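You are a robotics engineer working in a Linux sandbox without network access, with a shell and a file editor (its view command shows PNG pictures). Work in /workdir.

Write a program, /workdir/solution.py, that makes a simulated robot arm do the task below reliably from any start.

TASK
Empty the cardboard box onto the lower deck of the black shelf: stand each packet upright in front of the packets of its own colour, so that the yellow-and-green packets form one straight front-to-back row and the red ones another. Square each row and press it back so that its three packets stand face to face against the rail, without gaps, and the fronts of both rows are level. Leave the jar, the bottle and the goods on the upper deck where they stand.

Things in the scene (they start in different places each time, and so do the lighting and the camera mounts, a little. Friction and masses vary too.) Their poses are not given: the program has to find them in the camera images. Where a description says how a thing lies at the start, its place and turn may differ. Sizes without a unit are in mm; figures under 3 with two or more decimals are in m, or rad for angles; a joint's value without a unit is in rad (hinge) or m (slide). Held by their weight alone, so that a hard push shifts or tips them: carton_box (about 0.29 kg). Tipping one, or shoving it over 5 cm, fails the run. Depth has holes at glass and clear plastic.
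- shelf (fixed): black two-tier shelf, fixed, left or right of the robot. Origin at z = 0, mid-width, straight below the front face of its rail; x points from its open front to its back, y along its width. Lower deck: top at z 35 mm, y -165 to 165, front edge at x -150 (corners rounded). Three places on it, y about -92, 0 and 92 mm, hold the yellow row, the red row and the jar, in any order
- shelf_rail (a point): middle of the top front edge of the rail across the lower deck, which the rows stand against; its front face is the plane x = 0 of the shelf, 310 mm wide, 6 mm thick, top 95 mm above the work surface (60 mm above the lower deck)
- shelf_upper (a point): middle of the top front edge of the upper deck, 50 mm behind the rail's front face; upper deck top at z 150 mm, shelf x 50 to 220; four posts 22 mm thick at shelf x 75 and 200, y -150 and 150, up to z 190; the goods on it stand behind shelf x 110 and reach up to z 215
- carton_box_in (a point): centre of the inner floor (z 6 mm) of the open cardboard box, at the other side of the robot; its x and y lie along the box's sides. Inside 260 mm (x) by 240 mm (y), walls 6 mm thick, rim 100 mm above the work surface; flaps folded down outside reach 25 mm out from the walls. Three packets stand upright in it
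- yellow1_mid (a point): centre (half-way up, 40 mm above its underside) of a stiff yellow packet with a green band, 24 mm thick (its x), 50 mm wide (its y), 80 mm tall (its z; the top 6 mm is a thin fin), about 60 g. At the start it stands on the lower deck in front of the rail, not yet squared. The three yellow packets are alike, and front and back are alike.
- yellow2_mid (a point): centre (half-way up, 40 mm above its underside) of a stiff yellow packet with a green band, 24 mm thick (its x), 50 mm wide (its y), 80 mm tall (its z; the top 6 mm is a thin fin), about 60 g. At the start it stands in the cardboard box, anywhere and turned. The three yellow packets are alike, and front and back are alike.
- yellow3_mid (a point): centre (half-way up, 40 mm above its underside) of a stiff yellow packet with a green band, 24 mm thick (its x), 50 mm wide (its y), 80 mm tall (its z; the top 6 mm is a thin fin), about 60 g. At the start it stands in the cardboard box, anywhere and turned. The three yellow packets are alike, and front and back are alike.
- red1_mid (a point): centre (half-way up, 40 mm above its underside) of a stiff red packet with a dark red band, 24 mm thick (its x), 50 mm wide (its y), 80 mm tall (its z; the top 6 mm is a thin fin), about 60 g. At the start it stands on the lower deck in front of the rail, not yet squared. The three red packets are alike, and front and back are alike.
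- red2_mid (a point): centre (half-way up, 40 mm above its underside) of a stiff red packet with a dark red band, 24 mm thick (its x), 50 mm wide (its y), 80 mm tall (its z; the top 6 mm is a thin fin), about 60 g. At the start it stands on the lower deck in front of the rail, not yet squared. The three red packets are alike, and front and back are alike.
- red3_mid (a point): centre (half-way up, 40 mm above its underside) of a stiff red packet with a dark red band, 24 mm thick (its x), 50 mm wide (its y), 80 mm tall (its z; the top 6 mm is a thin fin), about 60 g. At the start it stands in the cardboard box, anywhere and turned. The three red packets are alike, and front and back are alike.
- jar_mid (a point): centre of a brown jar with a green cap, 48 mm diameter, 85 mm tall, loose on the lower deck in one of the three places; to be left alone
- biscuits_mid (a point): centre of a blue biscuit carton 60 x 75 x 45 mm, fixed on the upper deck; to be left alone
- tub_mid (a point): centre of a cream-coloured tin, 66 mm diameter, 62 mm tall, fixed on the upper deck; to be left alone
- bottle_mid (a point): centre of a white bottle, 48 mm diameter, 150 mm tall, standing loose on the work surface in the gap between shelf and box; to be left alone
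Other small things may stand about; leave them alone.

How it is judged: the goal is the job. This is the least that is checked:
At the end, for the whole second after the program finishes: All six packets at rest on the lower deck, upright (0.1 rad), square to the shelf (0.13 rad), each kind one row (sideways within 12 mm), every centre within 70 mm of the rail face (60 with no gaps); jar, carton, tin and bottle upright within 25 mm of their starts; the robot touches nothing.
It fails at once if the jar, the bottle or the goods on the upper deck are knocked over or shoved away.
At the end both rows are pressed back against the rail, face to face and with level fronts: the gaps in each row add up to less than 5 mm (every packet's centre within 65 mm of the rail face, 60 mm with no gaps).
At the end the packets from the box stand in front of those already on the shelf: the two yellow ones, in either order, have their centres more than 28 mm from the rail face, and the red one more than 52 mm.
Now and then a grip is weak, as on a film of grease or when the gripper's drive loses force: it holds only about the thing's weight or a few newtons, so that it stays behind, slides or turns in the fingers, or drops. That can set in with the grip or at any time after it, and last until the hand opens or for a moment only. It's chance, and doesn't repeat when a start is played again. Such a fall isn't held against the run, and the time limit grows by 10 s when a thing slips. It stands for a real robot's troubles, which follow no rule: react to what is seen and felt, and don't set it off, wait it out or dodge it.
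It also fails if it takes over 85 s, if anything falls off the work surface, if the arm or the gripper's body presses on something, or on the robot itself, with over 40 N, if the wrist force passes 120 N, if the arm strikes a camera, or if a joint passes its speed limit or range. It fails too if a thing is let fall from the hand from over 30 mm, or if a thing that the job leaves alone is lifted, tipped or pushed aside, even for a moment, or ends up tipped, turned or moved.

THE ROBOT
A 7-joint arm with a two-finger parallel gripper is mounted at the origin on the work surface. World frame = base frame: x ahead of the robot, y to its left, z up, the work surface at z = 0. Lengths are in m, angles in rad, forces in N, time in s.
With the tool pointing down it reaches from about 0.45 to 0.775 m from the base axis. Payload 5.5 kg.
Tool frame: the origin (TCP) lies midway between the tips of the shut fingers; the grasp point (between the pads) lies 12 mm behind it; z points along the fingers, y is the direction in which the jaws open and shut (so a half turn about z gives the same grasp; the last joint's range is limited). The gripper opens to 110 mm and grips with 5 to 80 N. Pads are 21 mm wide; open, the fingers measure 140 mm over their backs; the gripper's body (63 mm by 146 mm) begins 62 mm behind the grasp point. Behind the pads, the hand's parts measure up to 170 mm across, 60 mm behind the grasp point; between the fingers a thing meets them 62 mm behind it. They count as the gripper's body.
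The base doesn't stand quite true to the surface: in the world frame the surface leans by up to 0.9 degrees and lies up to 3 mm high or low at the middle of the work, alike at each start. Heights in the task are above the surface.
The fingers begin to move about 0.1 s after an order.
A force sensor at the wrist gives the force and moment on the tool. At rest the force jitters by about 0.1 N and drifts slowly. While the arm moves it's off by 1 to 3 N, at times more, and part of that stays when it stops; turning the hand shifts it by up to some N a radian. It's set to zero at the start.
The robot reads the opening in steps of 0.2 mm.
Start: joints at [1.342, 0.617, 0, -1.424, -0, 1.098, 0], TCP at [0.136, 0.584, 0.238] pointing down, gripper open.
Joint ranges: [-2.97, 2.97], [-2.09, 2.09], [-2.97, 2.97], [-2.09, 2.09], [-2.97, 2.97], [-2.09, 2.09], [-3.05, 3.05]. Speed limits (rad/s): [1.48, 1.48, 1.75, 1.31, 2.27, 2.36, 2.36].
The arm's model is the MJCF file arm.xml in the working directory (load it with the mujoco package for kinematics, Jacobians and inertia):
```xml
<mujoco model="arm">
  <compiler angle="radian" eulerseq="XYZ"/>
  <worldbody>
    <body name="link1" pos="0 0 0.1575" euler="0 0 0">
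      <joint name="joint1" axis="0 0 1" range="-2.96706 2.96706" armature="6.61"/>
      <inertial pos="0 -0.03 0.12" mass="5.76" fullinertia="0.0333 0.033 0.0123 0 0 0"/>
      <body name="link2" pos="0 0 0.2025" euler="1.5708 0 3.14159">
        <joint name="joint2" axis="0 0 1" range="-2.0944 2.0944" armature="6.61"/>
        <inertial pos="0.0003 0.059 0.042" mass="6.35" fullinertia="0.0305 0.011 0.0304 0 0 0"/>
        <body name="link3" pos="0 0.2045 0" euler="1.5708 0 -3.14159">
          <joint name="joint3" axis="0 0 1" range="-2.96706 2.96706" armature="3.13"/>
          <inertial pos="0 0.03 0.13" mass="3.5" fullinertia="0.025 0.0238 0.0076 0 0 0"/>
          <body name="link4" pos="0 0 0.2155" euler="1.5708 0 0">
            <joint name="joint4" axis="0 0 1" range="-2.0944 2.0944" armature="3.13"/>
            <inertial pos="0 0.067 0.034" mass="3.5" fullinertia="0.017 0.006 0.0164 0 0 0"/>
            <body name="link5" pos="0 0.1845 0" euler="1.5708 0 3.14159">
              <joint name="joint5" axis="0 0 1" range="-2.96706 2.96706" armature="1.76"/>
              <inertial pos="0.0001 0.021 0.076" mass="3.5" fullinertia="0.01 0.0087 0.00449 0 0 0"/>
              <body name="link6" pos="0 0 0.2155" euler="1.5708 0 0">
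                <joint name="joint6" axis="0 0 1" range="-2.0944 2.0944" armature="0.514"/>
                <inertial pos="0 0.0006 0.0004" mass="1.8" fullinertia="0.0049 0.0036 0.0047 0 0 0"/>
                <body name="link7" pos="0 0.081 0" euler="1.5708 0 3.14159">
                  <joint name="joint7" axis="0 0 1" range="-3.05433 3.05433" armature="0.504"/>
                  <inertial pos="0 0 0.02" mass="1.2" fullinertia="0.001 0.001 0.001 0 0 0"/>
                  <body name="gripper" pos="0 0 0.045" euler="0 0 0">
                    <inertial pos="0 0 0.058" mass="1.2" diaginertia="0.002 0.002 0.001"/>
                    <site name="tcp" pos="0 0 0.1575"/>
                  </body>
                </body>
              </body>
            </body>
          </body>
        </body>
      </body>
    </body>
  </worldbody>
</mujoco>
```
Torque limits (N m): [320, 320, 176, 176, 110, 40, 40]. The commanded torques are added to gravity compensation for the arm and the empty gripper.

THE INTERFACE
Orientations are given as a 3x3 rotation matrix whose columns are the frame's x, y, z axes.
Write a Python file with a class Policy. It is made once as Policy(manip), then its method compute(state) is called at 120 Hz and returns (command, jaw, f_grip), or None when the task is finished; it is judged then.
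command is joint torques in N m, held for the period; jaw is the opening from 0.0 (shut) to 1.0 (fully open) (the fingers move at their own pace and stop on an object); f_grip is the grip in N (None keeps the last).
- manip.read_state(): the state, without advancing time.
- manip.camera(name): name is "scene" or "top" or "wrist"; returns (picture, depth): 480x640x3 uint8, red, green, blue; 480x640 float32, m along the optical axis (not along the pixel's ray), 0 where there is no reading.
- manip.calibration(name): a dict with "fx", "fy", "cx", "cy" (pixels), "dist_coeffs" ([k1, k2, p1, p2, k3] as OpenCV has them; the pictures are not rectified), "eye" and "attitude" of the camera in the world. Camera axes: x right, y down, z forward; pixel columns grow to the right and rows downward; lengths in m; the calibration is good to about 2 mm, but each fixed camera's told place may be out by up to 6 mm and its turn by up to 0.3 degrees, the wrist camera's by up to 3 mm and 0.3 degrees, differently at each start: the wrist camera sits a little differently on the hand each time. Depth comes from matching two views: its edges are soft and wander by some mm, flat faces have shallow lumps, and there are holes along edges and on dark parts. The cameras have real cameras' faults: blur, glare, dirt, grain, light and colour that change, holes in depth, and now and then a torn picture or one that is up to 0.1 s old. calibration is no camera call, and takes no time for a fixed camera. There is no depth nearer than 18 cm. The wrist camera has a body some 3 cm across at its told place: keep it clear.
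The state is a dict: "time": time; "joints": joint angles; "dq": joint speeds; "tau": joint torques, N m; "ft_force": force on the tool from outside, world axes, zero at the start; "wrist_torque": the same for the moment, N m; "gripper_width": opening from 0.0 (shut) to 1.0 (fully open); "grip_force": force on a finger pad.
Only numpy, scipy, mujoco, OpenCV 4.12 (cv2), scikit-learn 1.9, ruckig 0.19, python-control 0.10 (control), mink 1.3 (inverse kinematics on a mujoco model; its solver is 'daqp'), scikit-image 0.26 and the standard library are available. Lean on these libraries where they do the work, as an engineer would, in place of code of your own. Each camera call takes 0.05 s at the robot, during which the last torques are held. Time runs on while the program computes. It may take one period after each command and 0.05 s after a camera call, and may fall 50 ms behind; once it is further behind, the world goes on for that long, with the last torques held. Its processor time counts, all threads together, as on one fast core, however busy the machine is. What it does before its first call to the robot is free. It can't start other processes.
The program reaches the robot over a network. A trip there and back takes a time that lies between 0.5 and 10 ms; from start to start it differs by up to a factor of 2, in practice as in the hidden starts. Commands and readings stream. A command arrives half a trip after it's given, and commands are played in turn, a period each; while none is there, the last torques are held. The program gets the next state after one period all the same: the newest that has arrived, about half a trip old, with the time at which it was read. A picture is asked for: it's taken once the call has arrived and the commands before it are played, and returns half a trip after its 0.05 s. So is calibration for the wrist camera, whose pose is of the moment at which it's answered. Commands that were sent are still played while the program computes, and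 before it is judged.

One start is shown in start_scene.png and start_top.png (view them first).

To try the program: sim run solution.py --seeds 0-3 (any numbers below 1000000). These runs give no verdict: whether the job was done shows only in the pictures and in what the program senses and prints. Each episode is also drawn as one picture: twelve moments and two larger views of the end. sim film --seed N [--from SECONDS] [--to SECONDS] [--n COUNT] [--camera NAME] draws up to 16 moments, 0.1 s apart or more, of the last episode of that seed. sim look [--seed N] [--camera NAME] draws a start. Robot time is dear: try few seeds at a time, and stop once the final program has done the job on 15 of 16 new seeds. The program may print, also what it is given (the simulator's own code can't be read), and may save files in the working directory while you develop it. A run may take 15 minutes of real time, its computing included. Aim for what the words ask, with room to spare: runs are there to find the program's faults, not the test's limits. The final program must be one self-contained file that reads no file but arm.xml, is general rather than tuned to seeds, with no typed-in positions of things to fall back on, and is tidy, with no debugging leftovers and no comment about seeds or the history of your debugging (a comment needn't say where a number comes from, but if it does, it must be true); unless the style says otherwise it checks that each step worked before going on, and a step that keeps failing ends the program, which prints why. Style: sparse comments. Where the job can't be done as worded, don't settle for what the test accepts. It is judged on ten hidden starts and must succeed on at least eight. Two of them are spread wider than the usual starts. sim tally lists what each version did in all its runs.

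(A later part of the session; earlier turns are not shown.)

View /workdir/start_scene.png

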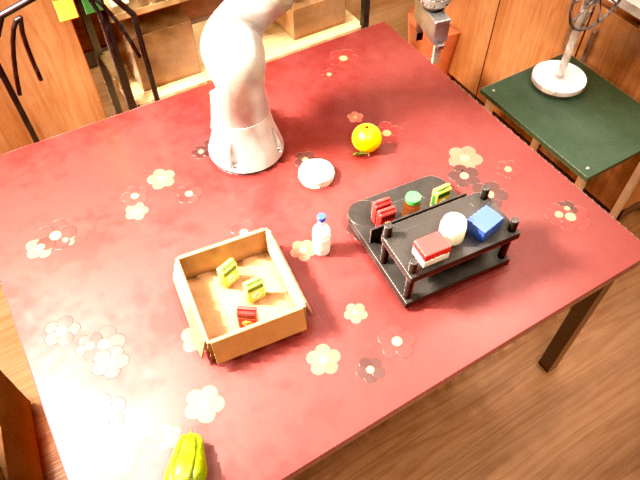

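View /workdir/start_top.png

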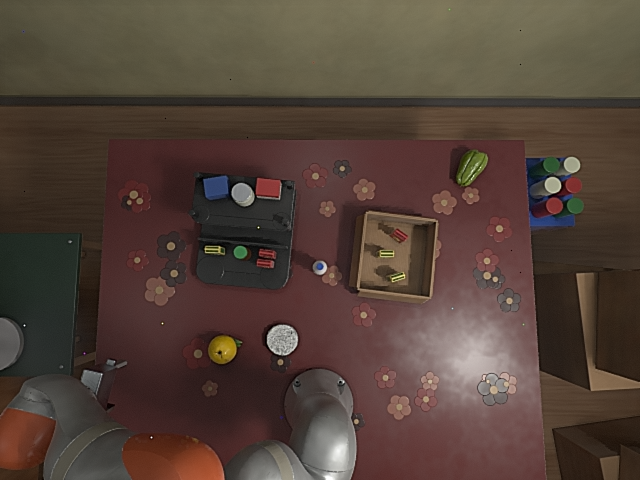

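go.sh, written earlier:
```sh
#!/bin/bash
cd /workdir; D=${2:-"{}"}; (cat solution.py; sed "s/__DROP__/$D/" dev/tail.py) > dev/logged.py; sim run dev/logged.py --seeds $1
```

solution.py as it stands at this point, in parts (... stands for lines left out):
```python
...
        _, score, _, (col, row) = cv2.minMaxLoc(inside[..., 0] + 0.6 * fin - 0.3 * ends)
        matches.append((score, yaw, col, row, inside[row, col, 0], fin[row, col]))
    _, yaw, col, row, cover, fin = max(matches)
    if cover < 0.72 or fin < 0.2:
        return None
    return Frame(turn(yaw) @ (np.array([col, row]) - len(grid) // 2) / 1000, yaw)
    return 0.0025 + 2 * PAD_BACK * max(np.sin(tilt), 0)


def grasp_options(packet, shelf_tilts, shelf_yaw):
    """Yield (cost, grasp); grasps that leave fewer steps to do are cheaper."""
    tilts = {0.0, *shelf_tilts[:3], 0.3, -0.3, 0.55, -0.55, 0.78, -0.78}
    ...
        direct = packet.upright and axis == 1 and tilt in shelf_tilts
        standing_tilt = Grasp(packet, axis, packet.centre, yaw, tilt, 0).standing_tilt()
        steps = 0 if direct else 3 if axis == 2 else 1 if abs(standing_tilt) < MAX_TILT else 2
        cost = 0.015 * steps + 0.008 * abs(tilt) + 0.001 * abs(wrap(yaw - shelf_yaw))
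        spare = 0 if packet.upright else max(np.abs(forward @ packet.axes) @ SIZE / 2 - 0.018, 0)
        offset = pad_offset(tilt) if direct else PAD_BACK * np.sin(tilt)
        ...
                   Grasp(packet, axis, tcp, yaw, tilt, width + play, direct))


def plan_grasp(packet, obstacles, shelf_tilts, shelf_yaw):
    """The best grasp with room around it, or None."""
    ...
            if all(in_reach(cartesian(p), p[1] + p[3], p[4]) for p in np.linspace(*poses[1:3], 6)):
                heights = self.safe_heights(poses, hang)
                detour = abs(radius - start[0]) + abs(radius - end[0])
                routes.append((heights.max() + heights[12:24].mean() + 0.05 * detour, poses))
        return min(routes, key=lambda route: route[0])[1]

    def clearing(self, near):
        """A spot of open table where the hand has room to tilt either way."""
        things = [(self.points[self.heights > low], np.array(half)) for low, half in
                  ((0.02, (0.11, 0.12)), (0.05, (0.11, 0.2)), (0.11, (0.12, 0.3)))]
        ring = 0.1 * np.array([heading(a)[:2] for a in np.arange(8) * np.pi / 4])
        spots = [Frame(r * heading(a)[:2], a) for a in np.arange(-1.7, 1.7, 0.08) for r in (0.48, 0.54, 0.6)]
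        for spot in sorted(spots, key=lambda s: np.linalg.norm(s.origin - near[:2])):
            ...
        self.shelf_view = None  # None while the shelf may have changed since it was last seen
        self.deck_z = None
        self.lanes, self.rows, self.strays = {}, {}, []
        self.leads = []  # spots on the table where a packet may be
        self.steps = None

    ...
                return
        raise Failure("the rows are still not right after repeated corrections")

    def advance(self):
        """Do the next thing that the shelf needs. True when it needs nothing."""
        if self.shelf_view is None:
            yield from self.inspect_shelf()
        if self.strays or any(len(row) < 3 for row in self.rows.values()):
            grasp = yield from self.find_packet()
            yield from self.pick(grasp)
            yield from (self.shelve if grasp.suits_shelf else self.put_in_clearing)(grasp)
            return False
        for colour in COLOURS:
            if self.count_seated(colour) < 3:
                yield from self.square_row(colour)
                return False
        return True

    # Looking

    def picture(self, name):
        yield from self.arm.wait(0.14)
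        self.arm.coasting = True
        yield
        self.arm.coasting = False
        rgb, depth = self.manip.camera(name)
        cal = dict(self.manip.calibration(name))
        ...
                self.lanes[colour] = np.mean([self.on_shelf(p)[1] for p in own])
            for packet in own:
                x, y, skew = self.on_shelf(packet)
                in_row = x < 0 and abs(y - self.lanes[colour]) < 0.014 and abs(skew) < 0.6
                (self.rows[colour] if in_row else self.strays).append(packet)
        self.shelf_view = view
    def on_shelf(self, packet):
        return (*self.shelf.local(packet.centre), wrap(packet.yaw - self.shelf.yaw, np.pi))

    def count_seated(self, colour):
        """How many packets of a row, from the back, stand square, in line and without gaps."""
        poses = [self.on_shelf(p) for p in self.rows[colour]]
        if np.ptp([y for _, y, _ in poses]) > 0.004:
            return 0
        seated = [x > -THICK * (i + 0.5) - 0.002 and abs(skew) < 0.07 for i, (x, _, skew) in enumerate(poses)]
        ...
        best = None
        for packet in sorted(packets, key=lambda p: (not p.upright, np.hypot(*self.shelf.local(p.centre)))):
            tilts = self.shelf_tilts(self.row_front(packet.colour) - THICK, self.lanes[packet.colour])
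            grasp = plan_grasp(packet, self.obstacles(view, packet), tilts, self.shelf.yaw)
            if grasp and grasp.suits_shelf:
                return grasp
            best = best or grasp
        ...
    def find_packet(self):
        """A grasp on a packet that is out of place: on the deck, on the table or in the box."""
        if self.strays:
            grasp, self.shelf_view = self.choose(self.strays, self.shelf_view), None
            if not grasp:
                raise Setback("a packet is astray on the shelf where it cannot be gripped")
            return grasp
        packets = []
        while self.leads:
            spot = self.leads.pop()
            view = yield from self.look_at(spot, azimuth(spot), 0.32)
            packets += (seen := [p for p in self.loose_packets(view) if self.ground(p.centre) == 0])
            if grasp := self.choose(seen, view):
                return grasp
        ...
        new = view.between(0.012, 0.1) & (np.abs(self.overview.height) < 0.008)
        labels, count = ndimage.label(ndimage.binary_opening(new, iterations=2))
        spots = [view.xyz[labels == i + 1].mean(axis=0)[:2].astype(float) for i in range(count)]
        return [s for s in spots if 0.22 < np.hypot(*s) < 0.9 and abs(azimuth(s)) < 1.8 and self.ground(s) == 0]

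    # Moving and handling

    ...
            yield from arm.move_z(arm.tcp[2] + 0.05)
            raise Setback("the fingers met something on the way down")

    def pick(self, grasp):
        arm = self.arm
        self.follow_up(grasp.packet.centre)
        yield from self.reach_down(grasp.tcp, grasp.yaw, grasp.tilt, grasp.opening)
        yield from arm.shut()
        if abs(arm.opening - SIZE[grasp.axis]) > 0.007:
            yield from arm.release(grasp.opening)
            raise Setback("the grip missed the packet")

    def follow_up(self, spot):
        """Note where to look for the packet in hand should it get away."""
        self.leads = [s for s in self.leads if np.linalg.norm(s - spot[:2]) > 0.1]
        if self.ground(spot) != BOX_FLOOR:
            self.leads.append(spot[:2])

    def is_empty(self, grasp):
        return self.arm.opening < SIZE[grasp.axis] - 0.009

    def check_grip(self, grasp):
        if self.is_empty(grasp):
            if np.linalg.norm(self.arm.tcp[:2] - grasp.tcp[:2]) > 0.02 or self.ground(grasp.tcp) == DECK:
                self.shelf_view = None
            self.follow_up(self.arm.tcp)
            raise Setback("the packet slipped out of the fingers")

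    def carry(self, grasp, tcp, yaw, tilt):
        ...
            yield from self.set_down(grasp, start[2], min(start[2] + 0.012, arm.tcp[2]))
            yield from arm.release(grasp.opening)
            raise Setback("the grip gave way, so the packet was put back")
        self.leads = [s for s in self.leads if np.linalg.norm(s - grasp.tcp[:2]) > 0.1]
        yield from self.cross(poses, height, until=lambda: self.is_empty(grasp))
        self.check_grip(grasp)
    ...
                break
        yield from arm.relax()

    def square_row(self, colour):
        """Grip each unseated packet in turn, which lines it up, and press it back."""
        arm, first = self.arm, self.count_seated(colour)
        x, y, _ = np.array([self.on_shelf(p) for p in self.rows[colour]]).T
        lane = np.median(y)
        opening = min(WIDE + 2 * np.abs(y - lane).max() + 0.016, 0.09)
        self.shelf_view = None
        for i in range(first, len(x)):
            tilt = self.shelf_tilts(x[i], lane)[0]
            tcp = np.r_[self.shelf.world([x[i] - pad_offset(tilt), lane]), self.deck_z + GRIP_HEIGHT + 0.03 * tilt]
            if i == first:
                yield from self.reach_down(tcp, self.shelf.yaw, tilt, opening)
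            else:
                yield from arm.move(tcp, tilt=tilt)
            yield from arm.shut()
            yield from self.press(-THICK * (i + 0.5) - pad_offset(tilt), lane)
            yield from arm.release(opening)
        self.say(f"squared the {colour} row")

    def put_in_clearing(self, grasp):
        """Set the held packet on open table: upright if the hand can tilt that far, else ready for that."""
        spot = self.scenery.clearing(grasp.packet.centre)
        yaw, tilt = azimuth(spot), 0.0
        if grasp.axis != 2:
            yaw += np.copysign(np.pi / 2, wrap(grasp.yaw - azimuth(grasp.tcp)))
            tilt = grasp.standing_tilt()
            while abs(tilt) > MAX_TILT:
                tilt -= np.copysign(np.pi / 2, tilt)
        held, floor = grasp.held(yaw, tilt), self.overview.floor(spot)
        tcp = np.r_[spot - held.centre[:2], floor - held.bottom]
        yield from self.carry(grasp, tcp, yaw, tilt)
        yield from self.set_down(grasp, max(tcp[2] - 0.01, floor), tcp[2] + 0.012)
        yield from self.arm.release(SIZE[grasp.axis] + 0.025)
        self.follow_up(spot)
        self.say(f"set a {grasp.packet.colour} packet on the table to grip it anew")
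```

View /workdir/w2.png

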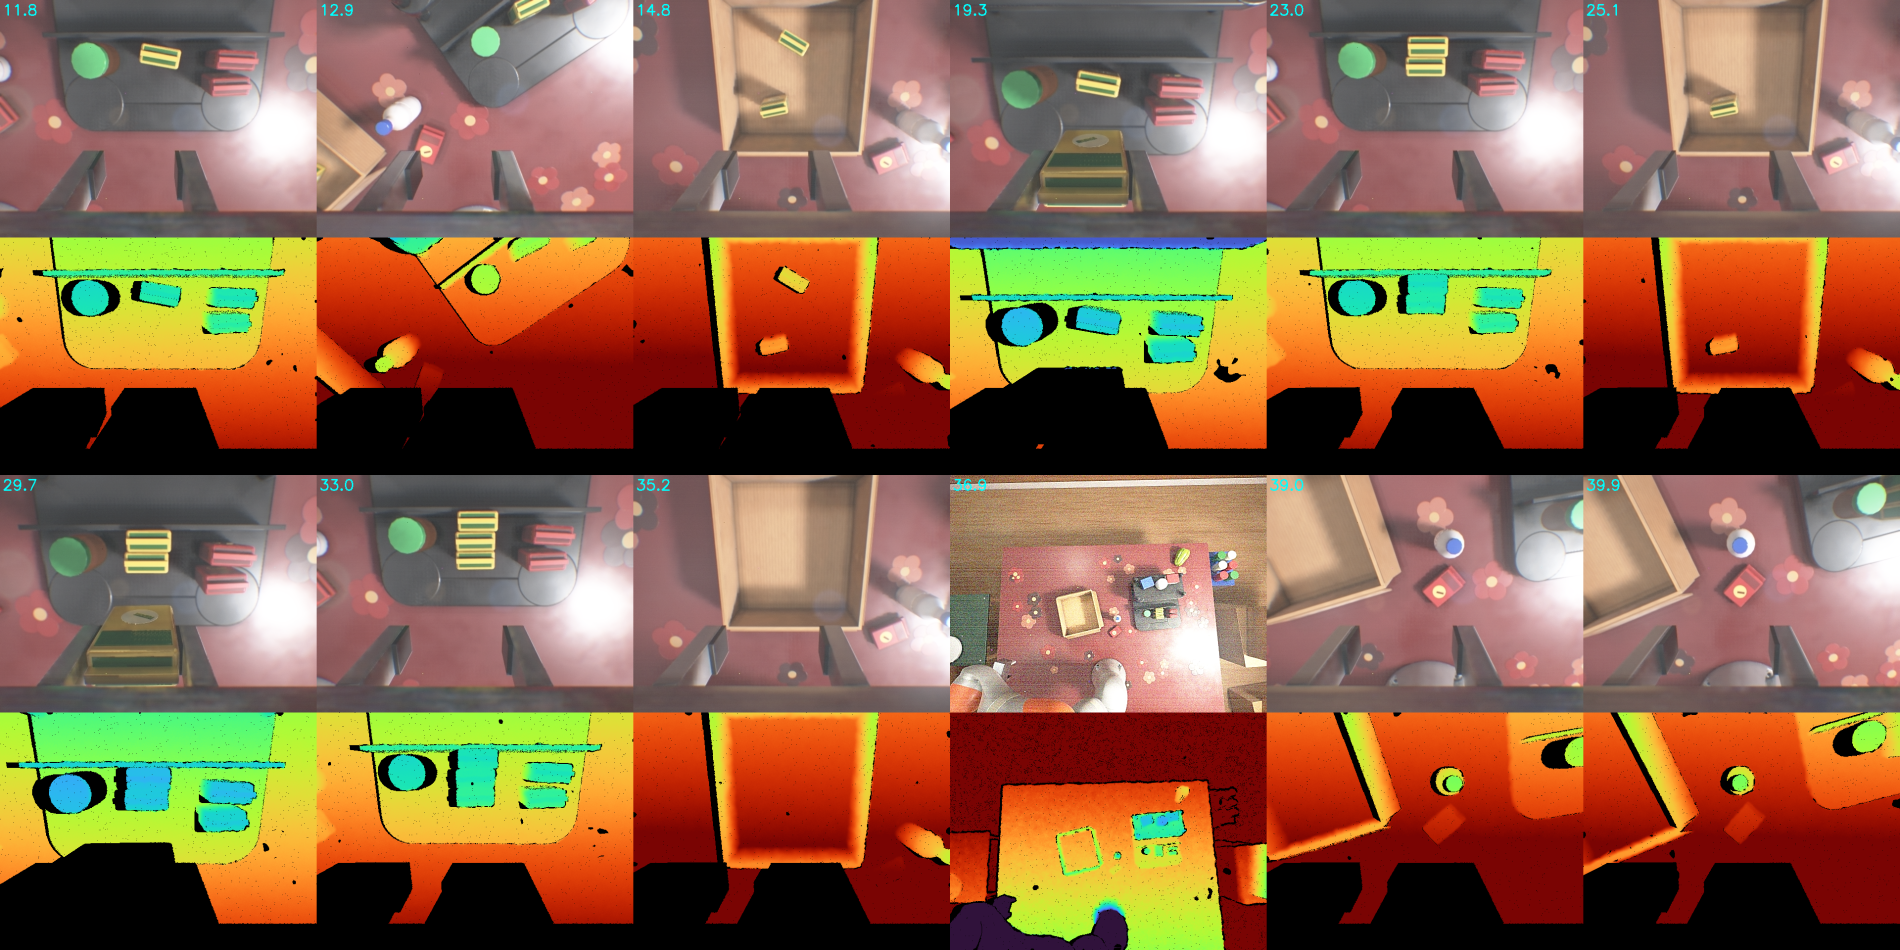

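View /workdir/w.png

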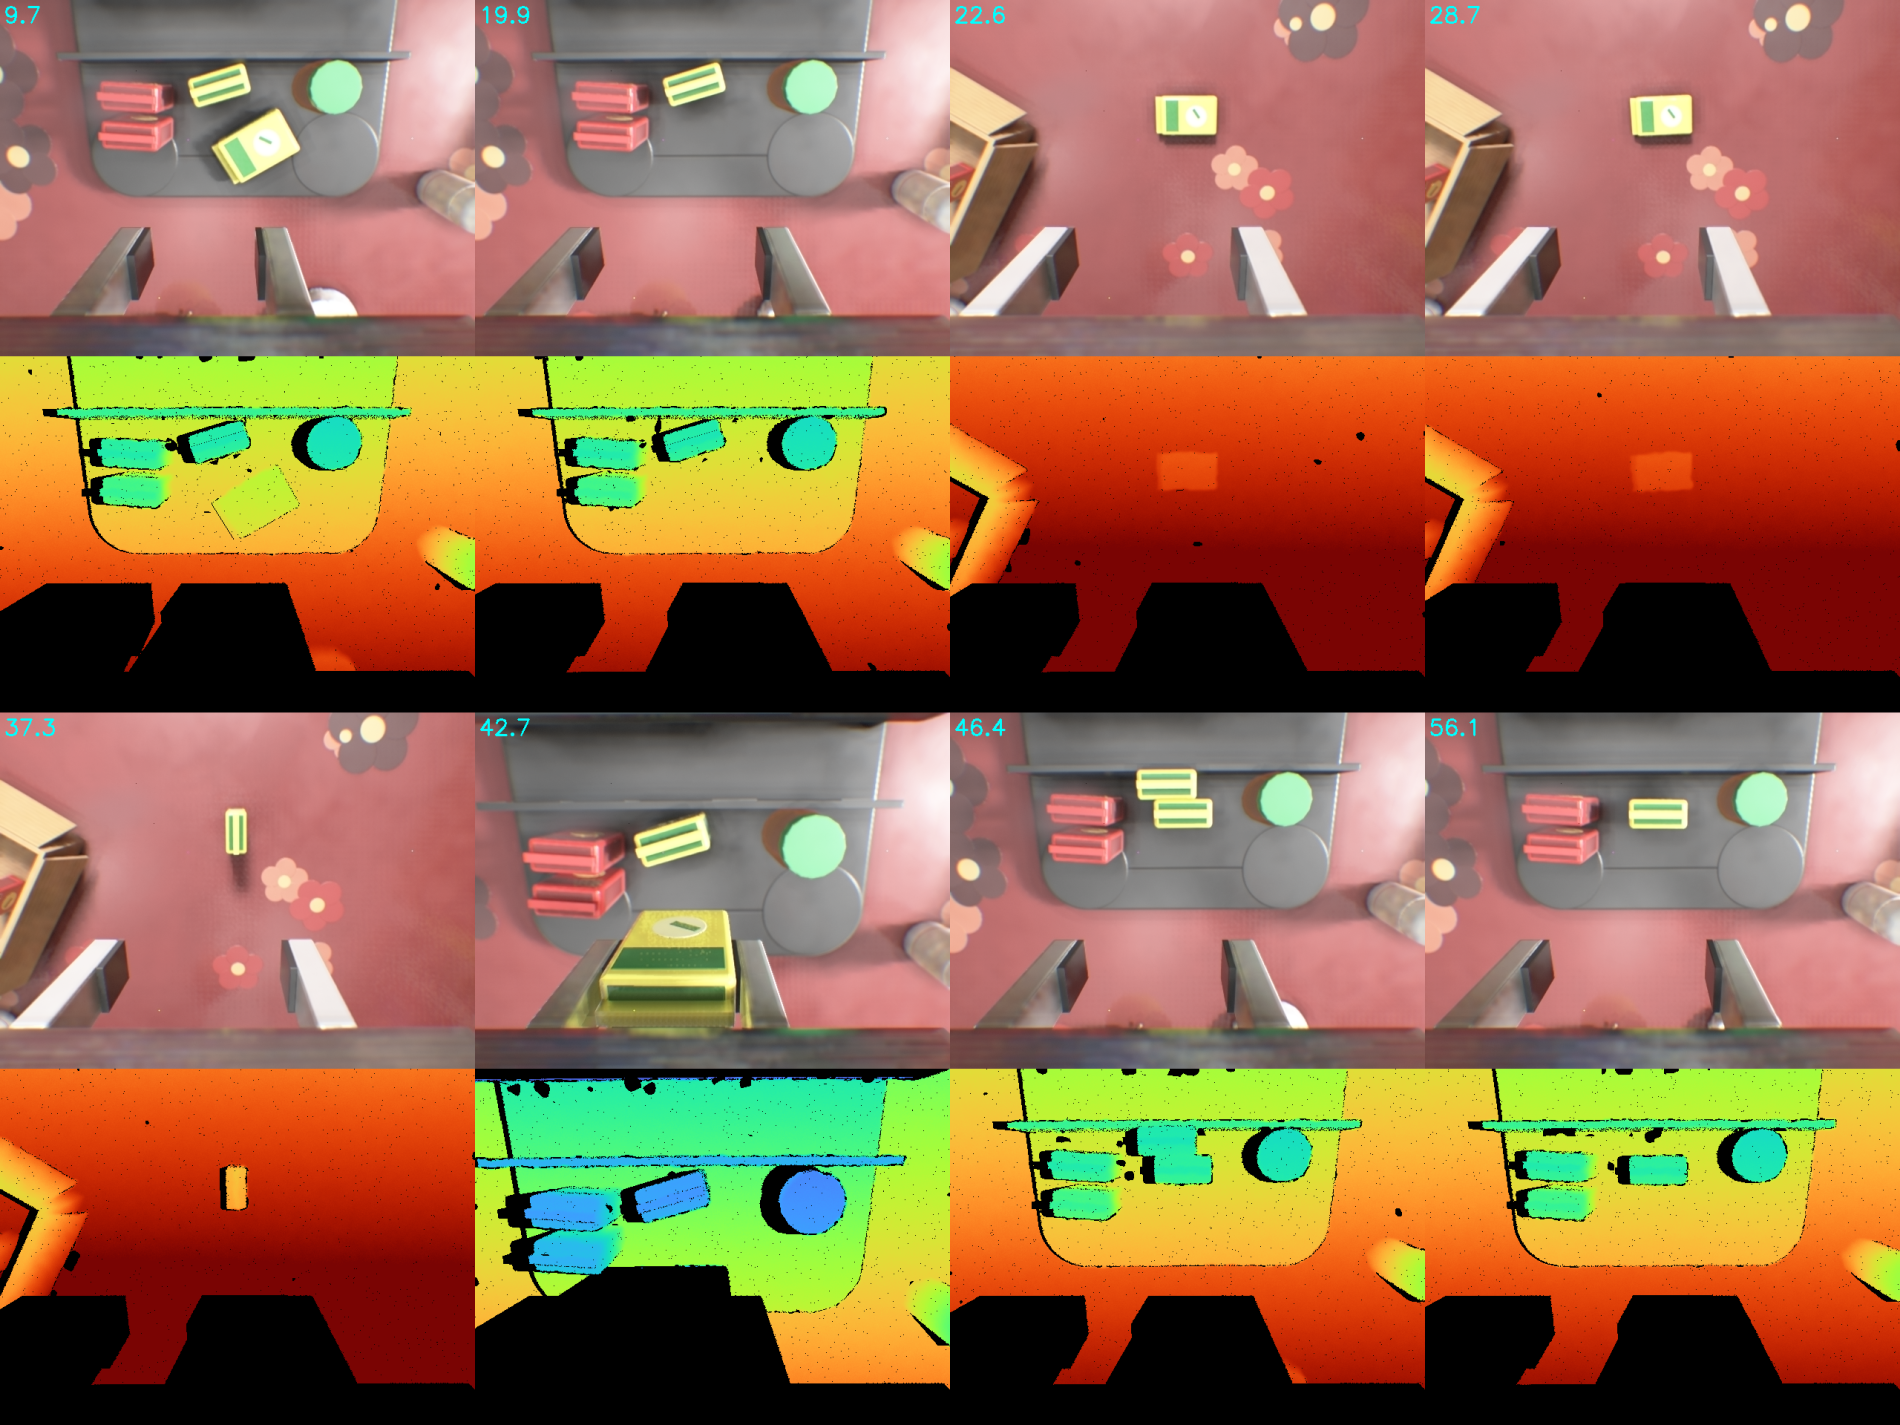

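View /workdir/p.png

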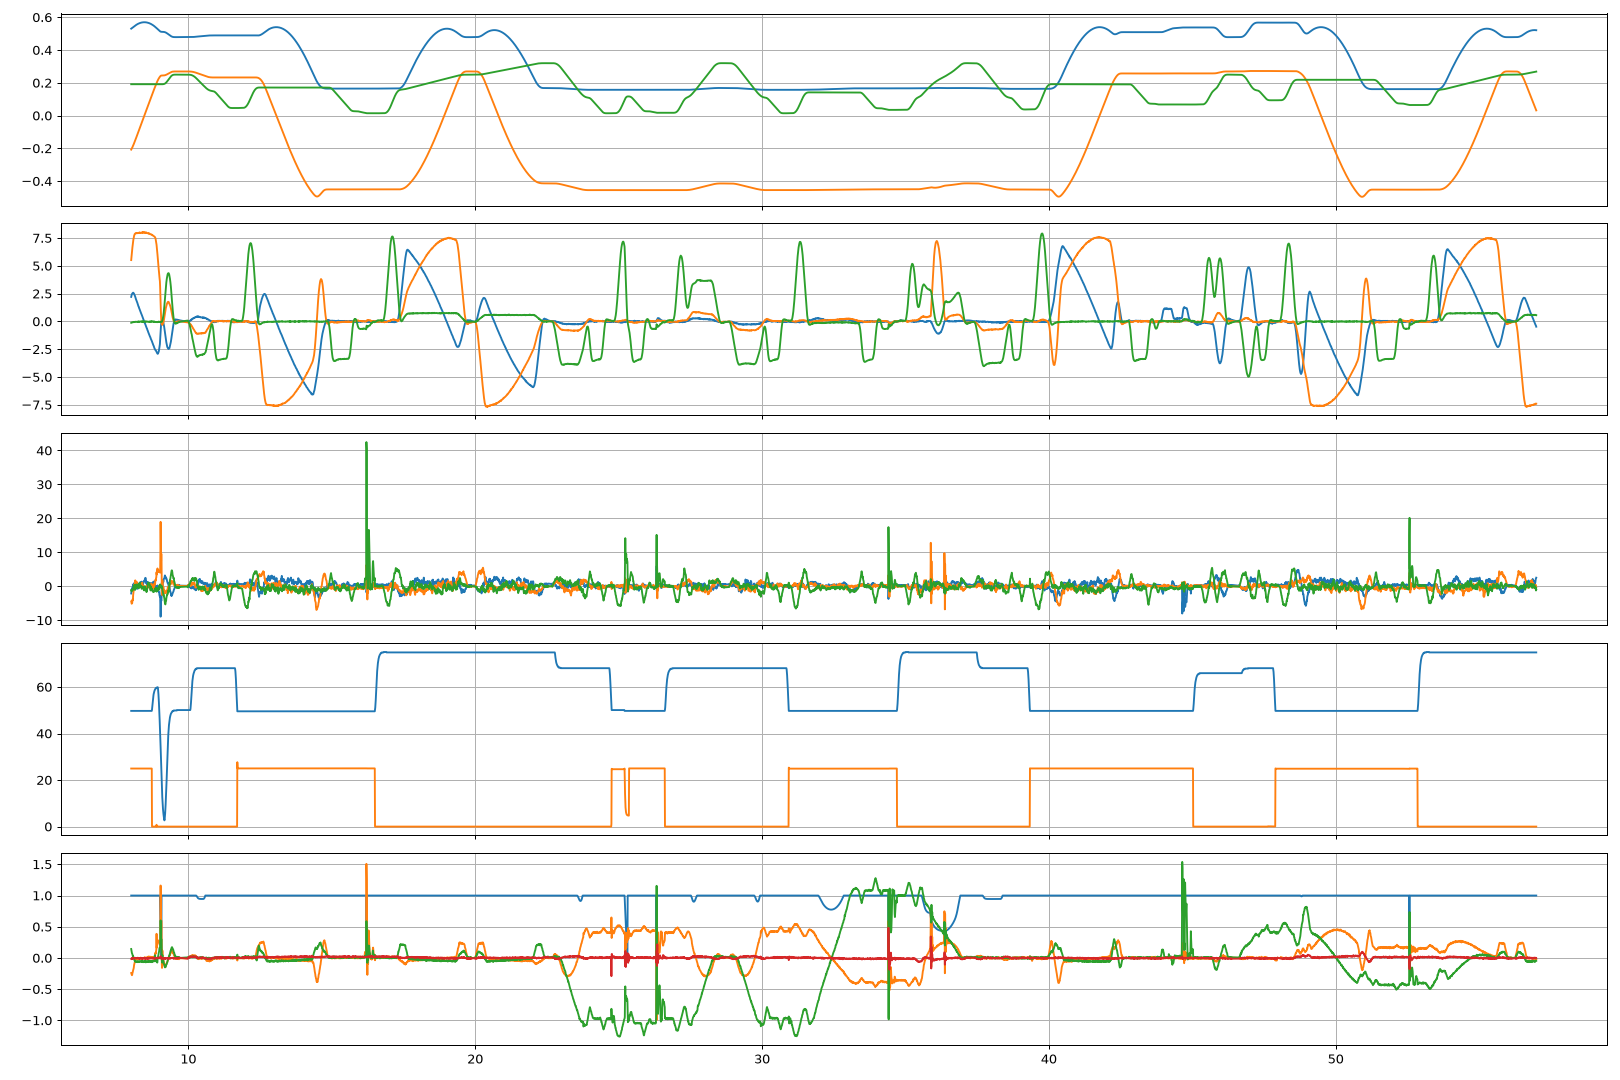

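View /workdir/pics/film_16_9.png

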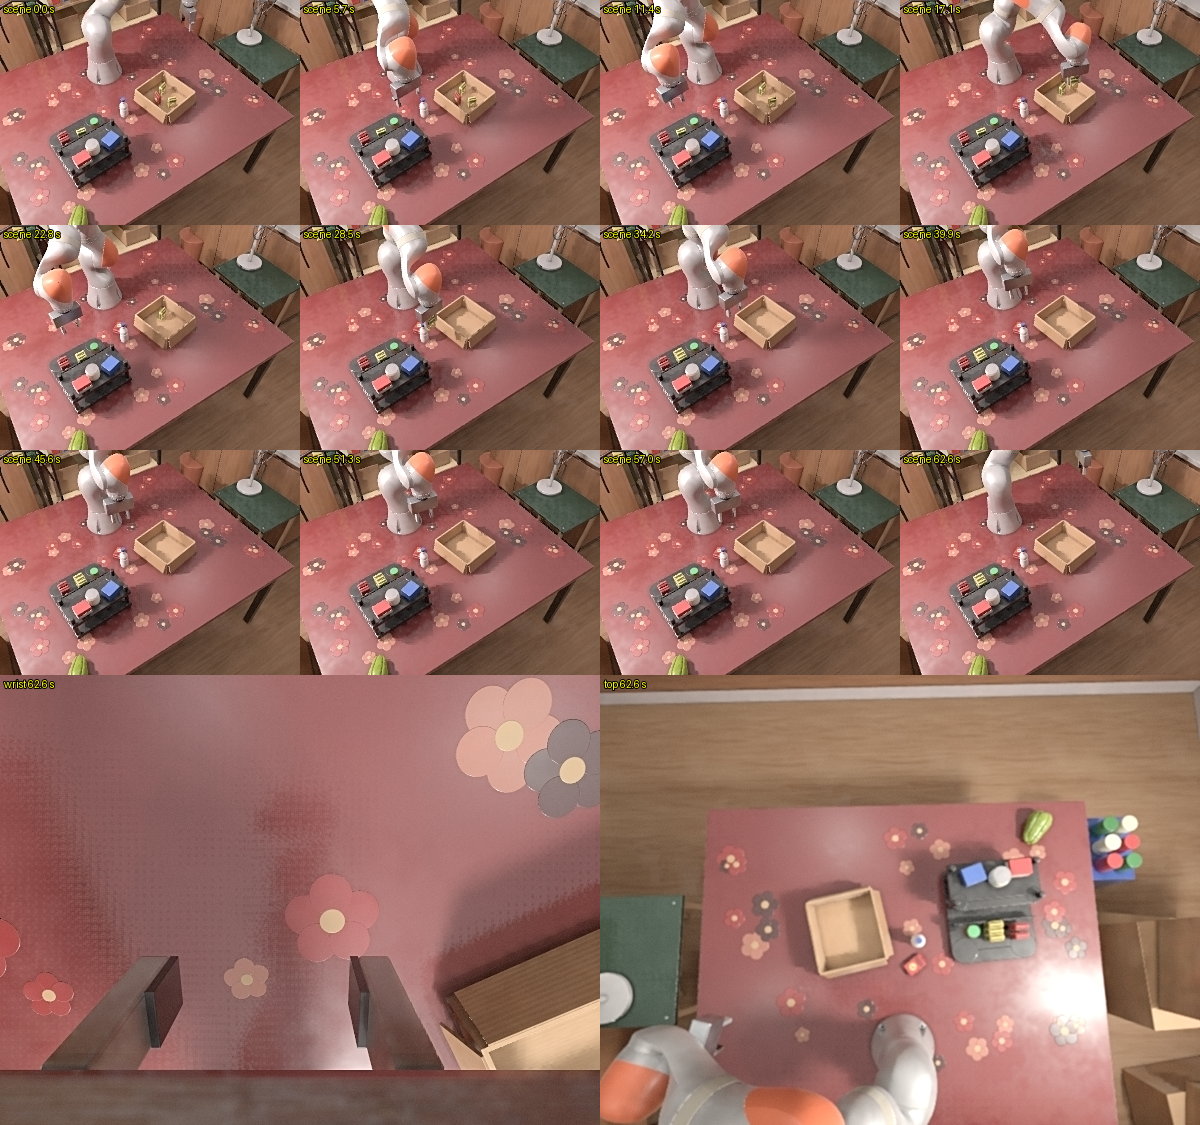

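```bash
cd /workdir; python - <<'EOF'
s=open('solution.py').read()
def rep(a,b):
    global s
    assert s.count(a)==1,a
    s=s.replace(a,b)
def span(a,b,new):
    global s
    i=s.index(a); j=s.index(b,i) if b else len(s)
    s=s[:i]+new+s[j:]
rep("""                routes.append((heights.max() + heights[12:24].mean() + 0.05 * detour, poses))
""","""                cramped = max(0.52 - radius, 0)
                routes.append((heights.max() + heights[12:24].mean() + 0.05 * detour + 0.6 * cramped, poses))
""")
s=s.replace("shelf_tilts, shelf_yaw)","shelf_tilts, hand_yaw)").replace("wrap(yaw - shelf_yaw)","wrap(yaw - hand_yaw)")
rep("tilts, self.shelf.yaw)\n","tilts, self.arm.yaw)\n")
rep("def clearing(self, near):","def clearing(self, near, taken):")
rep("""        ring = 0.1 *""","""        things.append((np.repeat(np.reshape(taken, (-1, 2)), 3, axis=0), np.array((0.15, 0.24))))
        ring = 0.1 *""")
rep("self.scenery.clearing(grasp.packet.centre)","self.scenery.clearing(grasp.packet.centre, [\n            lead.origin for lead in self.leads if np.linalg.norm(lead.origin - grasp.tcp[:2]) > 0.1])")
rep("self.leads = []  # spots on the table where a packet may be","self.leads = []  # frames on the table where a packet may be")
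span("    def advance","    # Looking",'''    def advance(self):
        """Do the next thing that the shelf needs. True when it needs nothing."""
        if self.shelf_view is None:
            yield from self.inspect_shelf()
        full = all(len(row) >= 3 for row in self.rows.values())
        untidy = [c for c in COLOURS if self.is_crooked(c) or (full and self.count_seated(c) < 3)]
        try:
            if untidy and not self.strays:
                yield from self.square_row(untidy[0])
            elif self.strays or not full:
                grasp = yield from self.find_packet()
                yield from self.pick(grasp)
                yield from (self.shelve if grasp.suits_shelf else self.put_in_clearing)(grasp)
            else:
                return True
        except Setback:
            if self.ground(self.arm.tcp) == DECK:
                self.shelf_view = None
            raise
        return False

''')
rep("abs(y - self.lanes[colour]) < 0.014 and abs(skew) < 0.6","abs(y - self.lanes[colour]) < 0.025 and abs(skew) < 0.7")
rep('''    def count_seated(self''','''    def is_crooked(self, colour):
        """Whether a row is too far out of line to be squared by pushing the next packet against it."""
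        return any(abs(y - self.lanes[colour]) > 0.007 or abs(skew) > 0.35
                   for _, y, skew in map(self.on_shelf, self.rows[colour]))

    def count_seated(self''')
rep("if np.ptp([y for _, y, _ in poses]) > 0.004:","if self.is_crooked(colour) or np.ptp([y for _, y, _ in poses]) > 0.004:")
rep("""            grasp, self.shelf_view = self.choose(self.strays, self.shelf_view), None
            if not grasp:
                raise Setback("a packet is astray on the shelf where it cannot be gripped")
            return grasp
""","""            if grasp := self.choose(self.strays, self.shelf_view):
                return grasp
            self.shelf_view = None
            raise Setback("a packet is astray on the shelf where it cannot be gripped")
""")
rep("""            spot = self.leads.pop()
            view = yield from self.look_at(spot, azimuth(spot), 0.32)
""","""            lead = self.leads.pop()
            view = yield from self.look_at(lead.origin, lead.yaw, 0.32)
""")
rep("""        return [s for s in spots if 0.22 < np.hypot(*s) < 0.9 and abs(azimuth(s)) < 1.8 and self.ground(s) == 0]
""","""        return [Frame(s, azimuth(s)) for s in spots
                if 0.22 < np.hypot(*s) < 0.9 and abs(azimuth(s)) < 1.8 and self.ground(s) == 0]
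""")
span("    def pick(self","    def is_empty",'''    def pick(self, grasp):
        arm = self.arm
        if self.ground(grasp.packet.centre) == 0:
            self.add_lead(grasp.packet.centre, grasp.yaw)
        yield from self.reach_down(grasp.tcp, grasp.yaw, grasp.tilt, grasp.opening)
        yield from arm.shut()
        if abs(arm.opening - SIZE[grasp.axis]) > 0.007:
            yield from arm.release(grasp.opening)
            raise Setback("the grip missed the packet")
        self.strays = [p for p in self.strays if p is not grasp.packet]

    def leads_away_from(self, spot):
        return [lead for lead in self.leads if np.linalg.norm(lead.origin - spot[:2]) > 0.1]

    def add_lead(self, spot, yaw):
        self.leads = self.leads_away_from(spot) + [Frame(spot[:2], yaw)]

''')
rep("""            if np.linalg.norm(self.arm.tcp[:2] - grasp.tcp[:2]) > 0.02 or self.ground(grasp.tcp) == DECK:
                self.shelf_view = None
            self.follow_up(self.arm.tcp)
""","""            tcp = self.arm.tcp
            if np.linalg.norm(self.shelf.local(tcp) + [0.05, 0]) < 0.33 and self.ground(tcp) != BOX_FLOOR:
                self.shelf_view = None
            if self.ground(tcp) != BOX_FLOOR or np.linalg.norm(tcp[:2] - grasp.tcp[:2]) > 0.03:
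                self.add_lead(tcp, azimuth(tcp))
""")
rep("self.leads = [s for s in self.leads if np.linalg.norm(s - grasp.tcp[:2]) > 0.1]","self.leads = self.leads_away_from(grasp.tcp)")
rep("self.follow_up(spot)","self.add_lead(spot, yaw)")
rep("""self.scenery.clearing(grasp.packet.centre, [
            lead.origin for lead in self.leads if np.linalg.norm(lead.origin - grasp.tcp[:2]) > 0.1])""","self.scenery.clearing(grasp.tcp, [lead.origin for lead in self.leads_away_from(grasp.tcp)])")
span("    def square_row","    def put_in_clearing",'''    def square_row(self, colour):
        """Grip each unseated packet in turn, which lines it up, and press it back."""
        arm, yaw, row = self.arm, self.shelf.yaw, self.rows[colour]
        first = self.count_seated(colour)
        x, y, skew = np.array([self.on_shelf(p) for p in row]).T
        if abs(np.median(y) - self.lanes[colour]) < 0.005:
            self.lanes[colour] = np.median(y)
        lane, middle = self.lanes[colour], (y.min() + y.max()) / 2
        opening = WIDE + np.ptp(y) + 0.014 + 0.01 * np.abs(skew).max()
        others = self.obstacles(self.shelf_view, row[0])
        others = others[np.min([p.distance(others) for p in row], axis=0) > 0.006]
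        others = others[self.shelf.local(others)[:, 0] < -0.006]
        self.shelf_view = None
        for i in range(first, len(row)):
            tilt = self.shelf_tilts(x[i], middle)[0]
            offset, z = pad_offset(tilt), self.deck_z + GRIP_HEIGHT + 0.03 * tilt
            tcp = np.r_[self.shelf.world([x[i] - offset, middle]), z]
            if clearance(others, Grasp(row[i], 1, tcp, yaw, tilt, opening), 0.002) < 0.002:
                raise Setback(f"there is no room for the fingers beside the {colour} row")
            if i == first:
                yield from self.reach_down(tcp, yaw, tilt, opening)
            else:
                yield from arm.move(np.r_[self.shelf.world([self.shelf.local(arm.tcp)[0], middle]), z])
                yield from arm.move(tcp, tilt=tilt)
            yield from arm.shut()
            yield from arm.move(np.r_[self.shelf.world([x[i] - offset, lane]), z + 0.001], speed=0.06)
            yield from self.press(-THICK * (i + 0.5) - offset, lane)
            yield from arm.release(opening)
        self.say(f"squared the {colour} row")

''')
open('solution.py','w').write(s)
EOF
cat > dev/stats.py <<'EOF'
import sys; sys.path.insert(0,'.')
import solution as S
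from solution import *
import pickle,glob
col=[];tops=[]
oc=S.colour_of
def c2(p):
    r,g,_=p.astype(float).T;col.append(np.median((r-g)/(r+g+1)));return oc(p)
S.colour_of=c2
import inspect
exec(inspect.getsource(S.best_top).replace("    if cover <","    tops.append((cover,fin))\n    if cover <"),S.__dict__);S.tops=tops
rays={}
for f in sorted(glob.glob('data/r_*.pkl')):
    L,sh=pickle.load(open(f,'rb'));n=[]
    mk=lambda s,surf=None: View(s['rgb'],s['dep'],s['cal'],rays.setdefault(s['name'],None) if rays.get(s['name']) is not None else rays.__setitem__(s['name'],pixel_rays(s['cal'])) or rays[s['name']],surf)
    P=Policy(None);P.overview=ov=mk(sh[0]);P.shelf,P.box=find_furniture(ov);s0,b0=P.shelf,P.box
    for s in sh[1:]:
        if s['name']!='wrist' or s['tcp'][2] not in (.25,.28,.32) and abs(s['tcp'][2]-.25)>1e-6 and abs(s['tcp'][2]-.32)>1e-6: continue
        v=mk(s,ov.surface);v.level(P.ground)
        if s['tcp'][2]<.3:
            if s['tcp'][2]<.26: P.shelf=refine_shelf(v,P.shelf)
            st=find_standing(v,DECK);n.append('s%d+%d'%(len(st),len(find_fallen(v,P.ground,st))))
        else:
            if P.ground(s['tcp'])==BOX_FLOOR: P.box=refine_box(v,P.box)
            st=find_standing(v,.003);n.append('b%d+%d'%(len(st),len(find_fallen(v,P.ground,st))))
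    print(f,s0.local(P.shelf.origin).round(3),round(P.shelf.yaw-s0.yaw,2),b0.local(P.box.origin).round(3),round(P.box.yaw-b0.yaw,2),' '.join(n))
col=np.array(col);print('yellow',col[col<.12].min(),col[col<.12].max(),'red',col[col>.12].min())
t=np.array(tops);ok=(t[:,0]>.72)&(t[:,1]>.2);print(np.percentile(t[ok],[0,1,5,50],axis=0),t[~ok].round(2).tolist()[:60])
EOF
python dev/stats.py
```

```bash
cd /workdir; dev/go.sh 12-15 "{2:0.42}"
```

```text
data/r_444_-322.pkl [-0.012 -0.   ] 0.02 [-0.002  0.001] 0.0 s3+0 s3+0 b3+0 s3+0 b0+2 b1+0 s4+0 b2+0 s5+0 b1+0 b1+0 s6+0
data/r_462_219.pkl [-0.008 -0.   ] -0.02 [-0.    -0.001] -0.02 s2+0 s3+0 b3+0 b2+0 s4+0 b2+0 s5+0 b1+0 s6+0
data/r_468_199.pkl [-0.012  0.   ] -0.02 [-0.004  0.   ] -0.02 s3+1 s3+0 b3+0 s3+0 b0+1 b2+1 s4+0 b1+1 s5+0 b0+1 b0+1 b0+1 b0+1 b0+1 b0+1 b0+1 b0+1 b0+1 b0+1 b0+1 b0+1 b0+1
data/r_478_-356.pkl [-0.005  0.   ] 0.01 [0.006 0.001] -0.02 s3+0 s3+0 b3+0 s4+0 b2+0 s5+0 b1+0 s6+0
data/r_483_-248.pkl [-0. -0.] -0.03 [0.003 0.001] -0.01 s2+0 s3+0 b3+0 s3+1 s3+1 b0+1 b1+0 s4+1 b2+0 s5+1 b1+0 s6+1
data/r_484_-183.pkl [-0.004  0.   ] -0.01 [-0.001  0.002] -0.01 s3+1 s3+1 b3+0 b3+0 s4+0 b2+0 s5+0 b1+0 s6+0 s6+0
data/r_556_310.pkl [-0.011 -0.   ] 0.0 [ 0.002 -0.002] 0.0 s3+0 s3+0 b3+0 s4+0 b2+0 s5+0 b1+0 s6+0
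data/r_557_-260.pkl [-0.004 -0.   ] 0.02 [ 0.005 -0.001] 0.01 s3+0 s3+0 b3+0 s4+0 b2+0 b2+0 s5+0 b1+0 s6+0
data/r_557_-261.pkl [-0.004  0.   ] 0.02 [ 0.005 -0.001] 0.01 s3+0 s3+0 b3+0 s4+0 b2+0 s5+0 b1+0 s6+0
data/r_561_-212.pkl [-0.015 -0.   ] 0.02 [-0.008 -0.005] -0.0 s3+0 s3+0 b3+0 s4+0 b2+0 s5+0 b1+0 s6+0
data/r_575_-265.pkl [-0.014  0.   ] -0.0 [0.003 0.003] 0.01 s3+0 s3+0 b3+0 s3+1 s3+0 b0+1 b0+1 b1+0 s4+0 s3+0 b1+0 s4+0 b2+0 s5+0 b1+0 s6+0
data/r_592_-243.pkl [-0.018  0.   ] -0.01 [-0.006 -0.004] 0.02 s3+0 s3+0 b3+0 s4+0 b2+0 s5+0 b1+0 s6+0
data/r_626_203.pkl [-0.013 -0.   ] -0.01 [ 0.002 -0.009] 0.03 s3+0 s3+0 b3+0 s4+0 b2+0 s5+0 b1+0 s6+0 s6+0 s6+0
yellow -0.2684931506849315 0.10690423162583519 red 0.1206140350877193
[[0.72002292 0.21008076]
 [0.73824431 0.22872404]
 [0.93732028 0.5779864 ]
 [0.98404747 0.87808877]] [[0.8500000238418579, 0.10999999940395355], [0.8700000047683716, 0.10999999940395355], [0.8299999833106995, 0.12999999523162842], [0.8500000238418579, 0.10999999940395355], [0.8600000143051147, 0.09000000357627869], [0.8600000143051147, 0.11999999731779099], [0.699999988079071, 0.6299999952316284], [0.8600000143051147, 0.11999999731779099], [0.8600000143051147, 0.09000000357627869], [0.8700000047683716, 0.07999999821186066], [0.8700000047683716, 0.09000000357627869], [0.38999998569488525, 0.8700000047683716], [0.7699999809265137, 0.20000000298023224], [0.8299999833106995, 0.15000000596046448], [0.8399999737739563, 0.10999999940395355], [0.7900000214576721, 0.14000000059604645], [0.8100000023841858, 0.20000000298023224], [0.7200000286102295, 0.5699999928474426], [0.5199999809265137, 0.4399999976158142], [0.5, 0.44999998807907104], [0.7099999785423279, 0.23999999463558197], [0.23999999463558197, 0.03999999910593033], [0.20000000298023224, 0.03999999910593033], [0.8899999856948853, 0.12999999523162842], [0.8700000047683716, 0.1899999976158142], [0.46000000834465027, 0.5600000023841858], [0.8500000238418579, 0.1899999976158142], [0.8899999856948853,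 0.09000000357627869], [0.8700000047683716, 0.10999999940395355], [0.8700000047683716, 0.07999999821186066], [0.8500000238418579, 0.10000000149011612], [0.8700000047683716, 0.10000000149011612], [0.9100000262260437, 0.15000000596046448], [0.9399999976158142, 0.10999999940395355], [0.8999999761581421, 0.10999999940395355], [0.9100000262260437, 0.14000000059604645], [0.8999999761581421, 0.15000000596046448], [0.9300000071525574, 0.11999999731779099], [0.9200000166893005, 0.11999999731779099], [0.8100000023841858, 0.15000000596046448], [0.8799999952316284, 0.10000000149011612], [0.8799999952316284, 0.10000000149011612], [0.8799999952316284, 0.12999999523162842], [0.8600000143051147, 0.10999999940395355], [0.8700000047683716, 0.10999999940395355], [0.8299999833106995, 0.17000000178813934], [0.8700000047683716, 0.12999999523162842]]
```

```text
seed 12: ran (57.5 s, 1.91 s of it while the program computed)
  peaks (forces smoothed over 0.04 s; joint_speed as a share of its limit): {'wrist_N': 7.89, 'joint_speed': 0.83}
  printed:
      4.5 s     y (-22.8 0.0 -0.12) | r (-29.9 -1.5 0.01) (-62.3 1.5 -0.08)
               held: lean 0.00 slide 0.0
     13.5 s  released a yellow packet in its row
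     14.6 s     y (-11.3 -1.7 0.00) (-35.3 1.2 0.00) | r (-30.0 -1.5 0.00) (-62.3 0.8 -0.13)
     19.0 s  the packet slipped out of the fingers
               held: lean -0.01 slide 0.1
     29.2 s  released a red packet in its row
     30.2 s     y (-11.5 -1.2 -0.04) (-35.5 1.1 0.00) | r (-11.3 -1.8 0.00) (-35.3 1.1 0.00) (-59.3 1.0 0.00)
     31.9 s     pick yellow ax0 [0.456 0.286 0.051] up [-0.44 -0.66  0.61] open 0.033 tilt 0.08
     35.2 s  the grip gave way, so the packet was put back
     38.8 s  no remaining packet can be gripped
     41.2 s     y (-11.4 -1.3 0.00) (-35.4 1.6 0.00) | r (-11.1 -2.3 0.00) (-36.2 0.6 0.00) (-60.2 1.5 0.00)
     44.6 s  no remaining packet can be gripped
     47.0 s     y (-11.3 -1.0 0.00) (-35.3 0.9 0.00) | r (-11.1 -2.1 0.00) (-36.1 0.9 0.00) (-60.1 0.9 -0.04)
     50.4 s  no remaining packet can be gripped
     52.8 s     y (-11.3 -1.5 0.00) (-35.3 1.5 0.00) | r (-11.0 -1.5 0.00) (-36.0 0.5 0.00) (-60.0 1.4 0.00)
     56.1 s  no remaining packet can be gripped
     56.1 s  stopped: after 5 tries, no remaining packet can be gripped
       weak: []
    data/r_603_315.pkl shift [-1.5 -0.2]
seed 13: ran (50.99 s, 1.44 s of it while the program computed)
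  peaks (forces smoothed over 0.04 s; joint_speed as a share of its limit): {'wrist_N': 10.39, 'joint_speed': 0.76}
  printed:
      4.7 s     y (-27.5 0.0 -0.14) | r (-27.5 -1.5 -0.06) (-63.3 1.5 0.03)
               held: lean 0.04 slide 0.5
     13.2 s  released a yellow packet in its row
     14.3 s     y (-11.2 0.2 0.03) (-35.2 0.4 0.03) | r (-27.2 -1.2 -0.06) (-63.1 2.8 0.03)
     18.9 s  the packet slipped out of the fingers
               held: lean 0.02 slide 0.3
     27.4 s  released a red packet in its row
     28.5 s     y (-11.3 0.0 -0.01) (-35.3 1.3 -0.01) | r (-11.1 -0.8 -0.01) (-36.1 2.5 -0.01) (-60.1 1.7 0.03)
               held: lean -0.00 slide 0.0
     36.8 s  released a yellow packet in its row
     37.9 s     y (-11.2 -0.4 -0.01) (-35.2 0.9 -0.01) (-59.2 2.2 -0.01) | r (-11.2 -1.7 -0.01) (-36.1 2.6 -0.01) (-60.1 1.8 0.03)
     44.6 s  squared the red row
     45.7 s     y (-11.6 -0.0 0.03) (-35.6 1.3 -0.01) (-59.6 1.7 -0.01) | r (-11.5 -0.1 -0.01) (-37.5 1.3 -0.01) (-65.6 1.4 0.03)
     48.4 s  squared the red row
     49.5 s     y (-10.8 0.3 -0.01) (-35.8 0.7 -0.01) (-59.8 2.0 -0.01) | r (-11.5 -0.1 -0.01) (-35.6 -0.8 -0.01) (-59.6 1.4 0.03)
     49.5 s  done: both rows are straight and pressed against the rail
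       weak: []
    data/r_529_239.pkl shift [-1.2  3. ]
seed 14: ran (51.14 s, 1.91 s of it while the program computed)
  peaks (forces smoothed over 0.04 s; joint_speed as a share of its limit): {'wrist_N': 36.36, 'joint_speed': 0.8}
  printed:
      4.6 s     y (-26.0 0.0 0.03) | r (-28.6 -1.1 -0.06) (-61.5 1.1 -0.01)
               held: lean 0.01 slide 0.1
     13.3 s  released a yellow packet in its row
     14.5 s     y (-11.5 0.1 -0.01) (-35.6 -2.6 -0.01) | r (-29.2 -1.4 -0.10) (-61.1 1.7 -0.01)
     18.9 s  the packet slipped out of the fingers
     19.7 s     pick red ax1 [0.474 0.364 0.044] up [0. 0. 1.] open 0.068 tilt 0.16
               held: lean 0.02 slide 0.3
     27.0 s  released a red packet in its row
     28.2 s     y (-11.5 -0.6 -0.01) (-35.5 -2.8 0.03) | r (-13.4 0.4 -0.10) (-39.4 6.2 -0.19) (-66.2 -2.1 -0.15)
     30.1 s     pick yellow ax0 [0.576 0.249 0.03 ] up [ 0.09 -1.    0.  ] open 0.042 tilt 0.00
     32.7 s  the fingers met something on the way down
     34.6 s     pick yellow ax0 [0.576 0.25  0.03 ] up [ 0.1  -0.99 -0.  ] open 0.042 tilt 0.00
     37.0 s  the fingers met something on the way down
     38.6 s     pick yellow ax0 [0.577 0.25  0.03 ] up [ 0.08 -1.   -0.  ] open 0.042 tilt 0.00
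     41.3 s  the fingers met something on the way down
     43.1 s     pick yellow ax0 [0.577 0.25  0.03 ] up [ 0.1  -0.99 -0.  ] open 0.042 tilt 0.00
     45.5 s  the fingers met something on the way down
     47.1 s     pick yellow ax0 [0.578 0.25  0.029] up [ 0.1  -0.99  0.  ] open 0.043 tilt 0.00
     49.8 s  the fingers met something on the way down
     49.8 s  stopped: after 5 tries, the fingers met something on the way down
       weak: []
    data/r_499_318.pkl shift [ 3.4 -2.4]
seed 15: ran (59.41 s, 1.18 s of it while the program computed)
  peaks (forces smoothed over 0.04 s; joint_speed as a share of its limit): {'wrist_N': 11.18, 'joint_speed': 0.79}
  printed:
      3.4 s     y (-20.9 0.0 0.04) | r (-22.0 -0.5 -0.05) (-54.3 0.5 0.04)
      8.7 s  the grip gave way, so the packet was put back
     13.2 s  the packet slipped out of the fingers
               held: lean -0.03 slide 0.3
     21.1 s  released a yellow packet in its row
     22.2 s     y (-11.2 0.8 -0.00) (-35.2 1.3 0.04) | r (-22.2 -0.5 -0.05) (-54.5 0.5 0.04)
     24.3 s     pick red ax1 [ 0.445 -0.295  0.044] up [0. 0. 1.] open 0.058 tilt 0.00
               held: lean -0.03 slide 0.3
     31.1 s  released a red packet in its row
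     32.2 s     y (-11.3 0.8 -0.00) (-35.3 1.9 -0.00) | r (-11.3 -0.1 -0.00) (-35.3 -0.0 -0.00) (-59.3 1.0 -0.00)
     34.3 s     pick yellow ax0 [ 0.451 -0.241  0.02 ] up [-0.96 -0.28  0.01] open 0.043 tilt 0.16
     40.2 s  set a yellow packet on the table to grip it anew
     41.5 s     pick yellow ax0 [ 0.173 -0.447  0.02 ] up [-0.93 -0.37  0.01] open 0.043 tilt -0.78
     47.5 s  set a yellow packet on the table to grip it anew
               held: lean -0.03 slide 0.2
     56.8 s  released a yellow packet in its row
     57.9 s     y (-10.8 0.3 -0.00) (-34.9 1.5 0.04) (-59.9 0.5 -0.05) | r (-11.8 0.3 -0.00) (-35.8 -0.6 -0.00) (-59.8 1.4 -0.00)
     57.9 s  done: both rows are straight and pressed against the rail
       weak: [(7.7, 0.6, 16.7)]
    data/r_556_-268.pkl shift [-1.1 -2.2]
seed 12 drawn, picture: /workdir/pics/film_20_12.png
seed 13 drawn, picture: /workdir/pics/film_20_13.png
seed 14 drawn, picture: /workdir/pics/film_20_14.png
seed 15 drawn, picture: /workdir/pics/film_20_15.png
4 run
```

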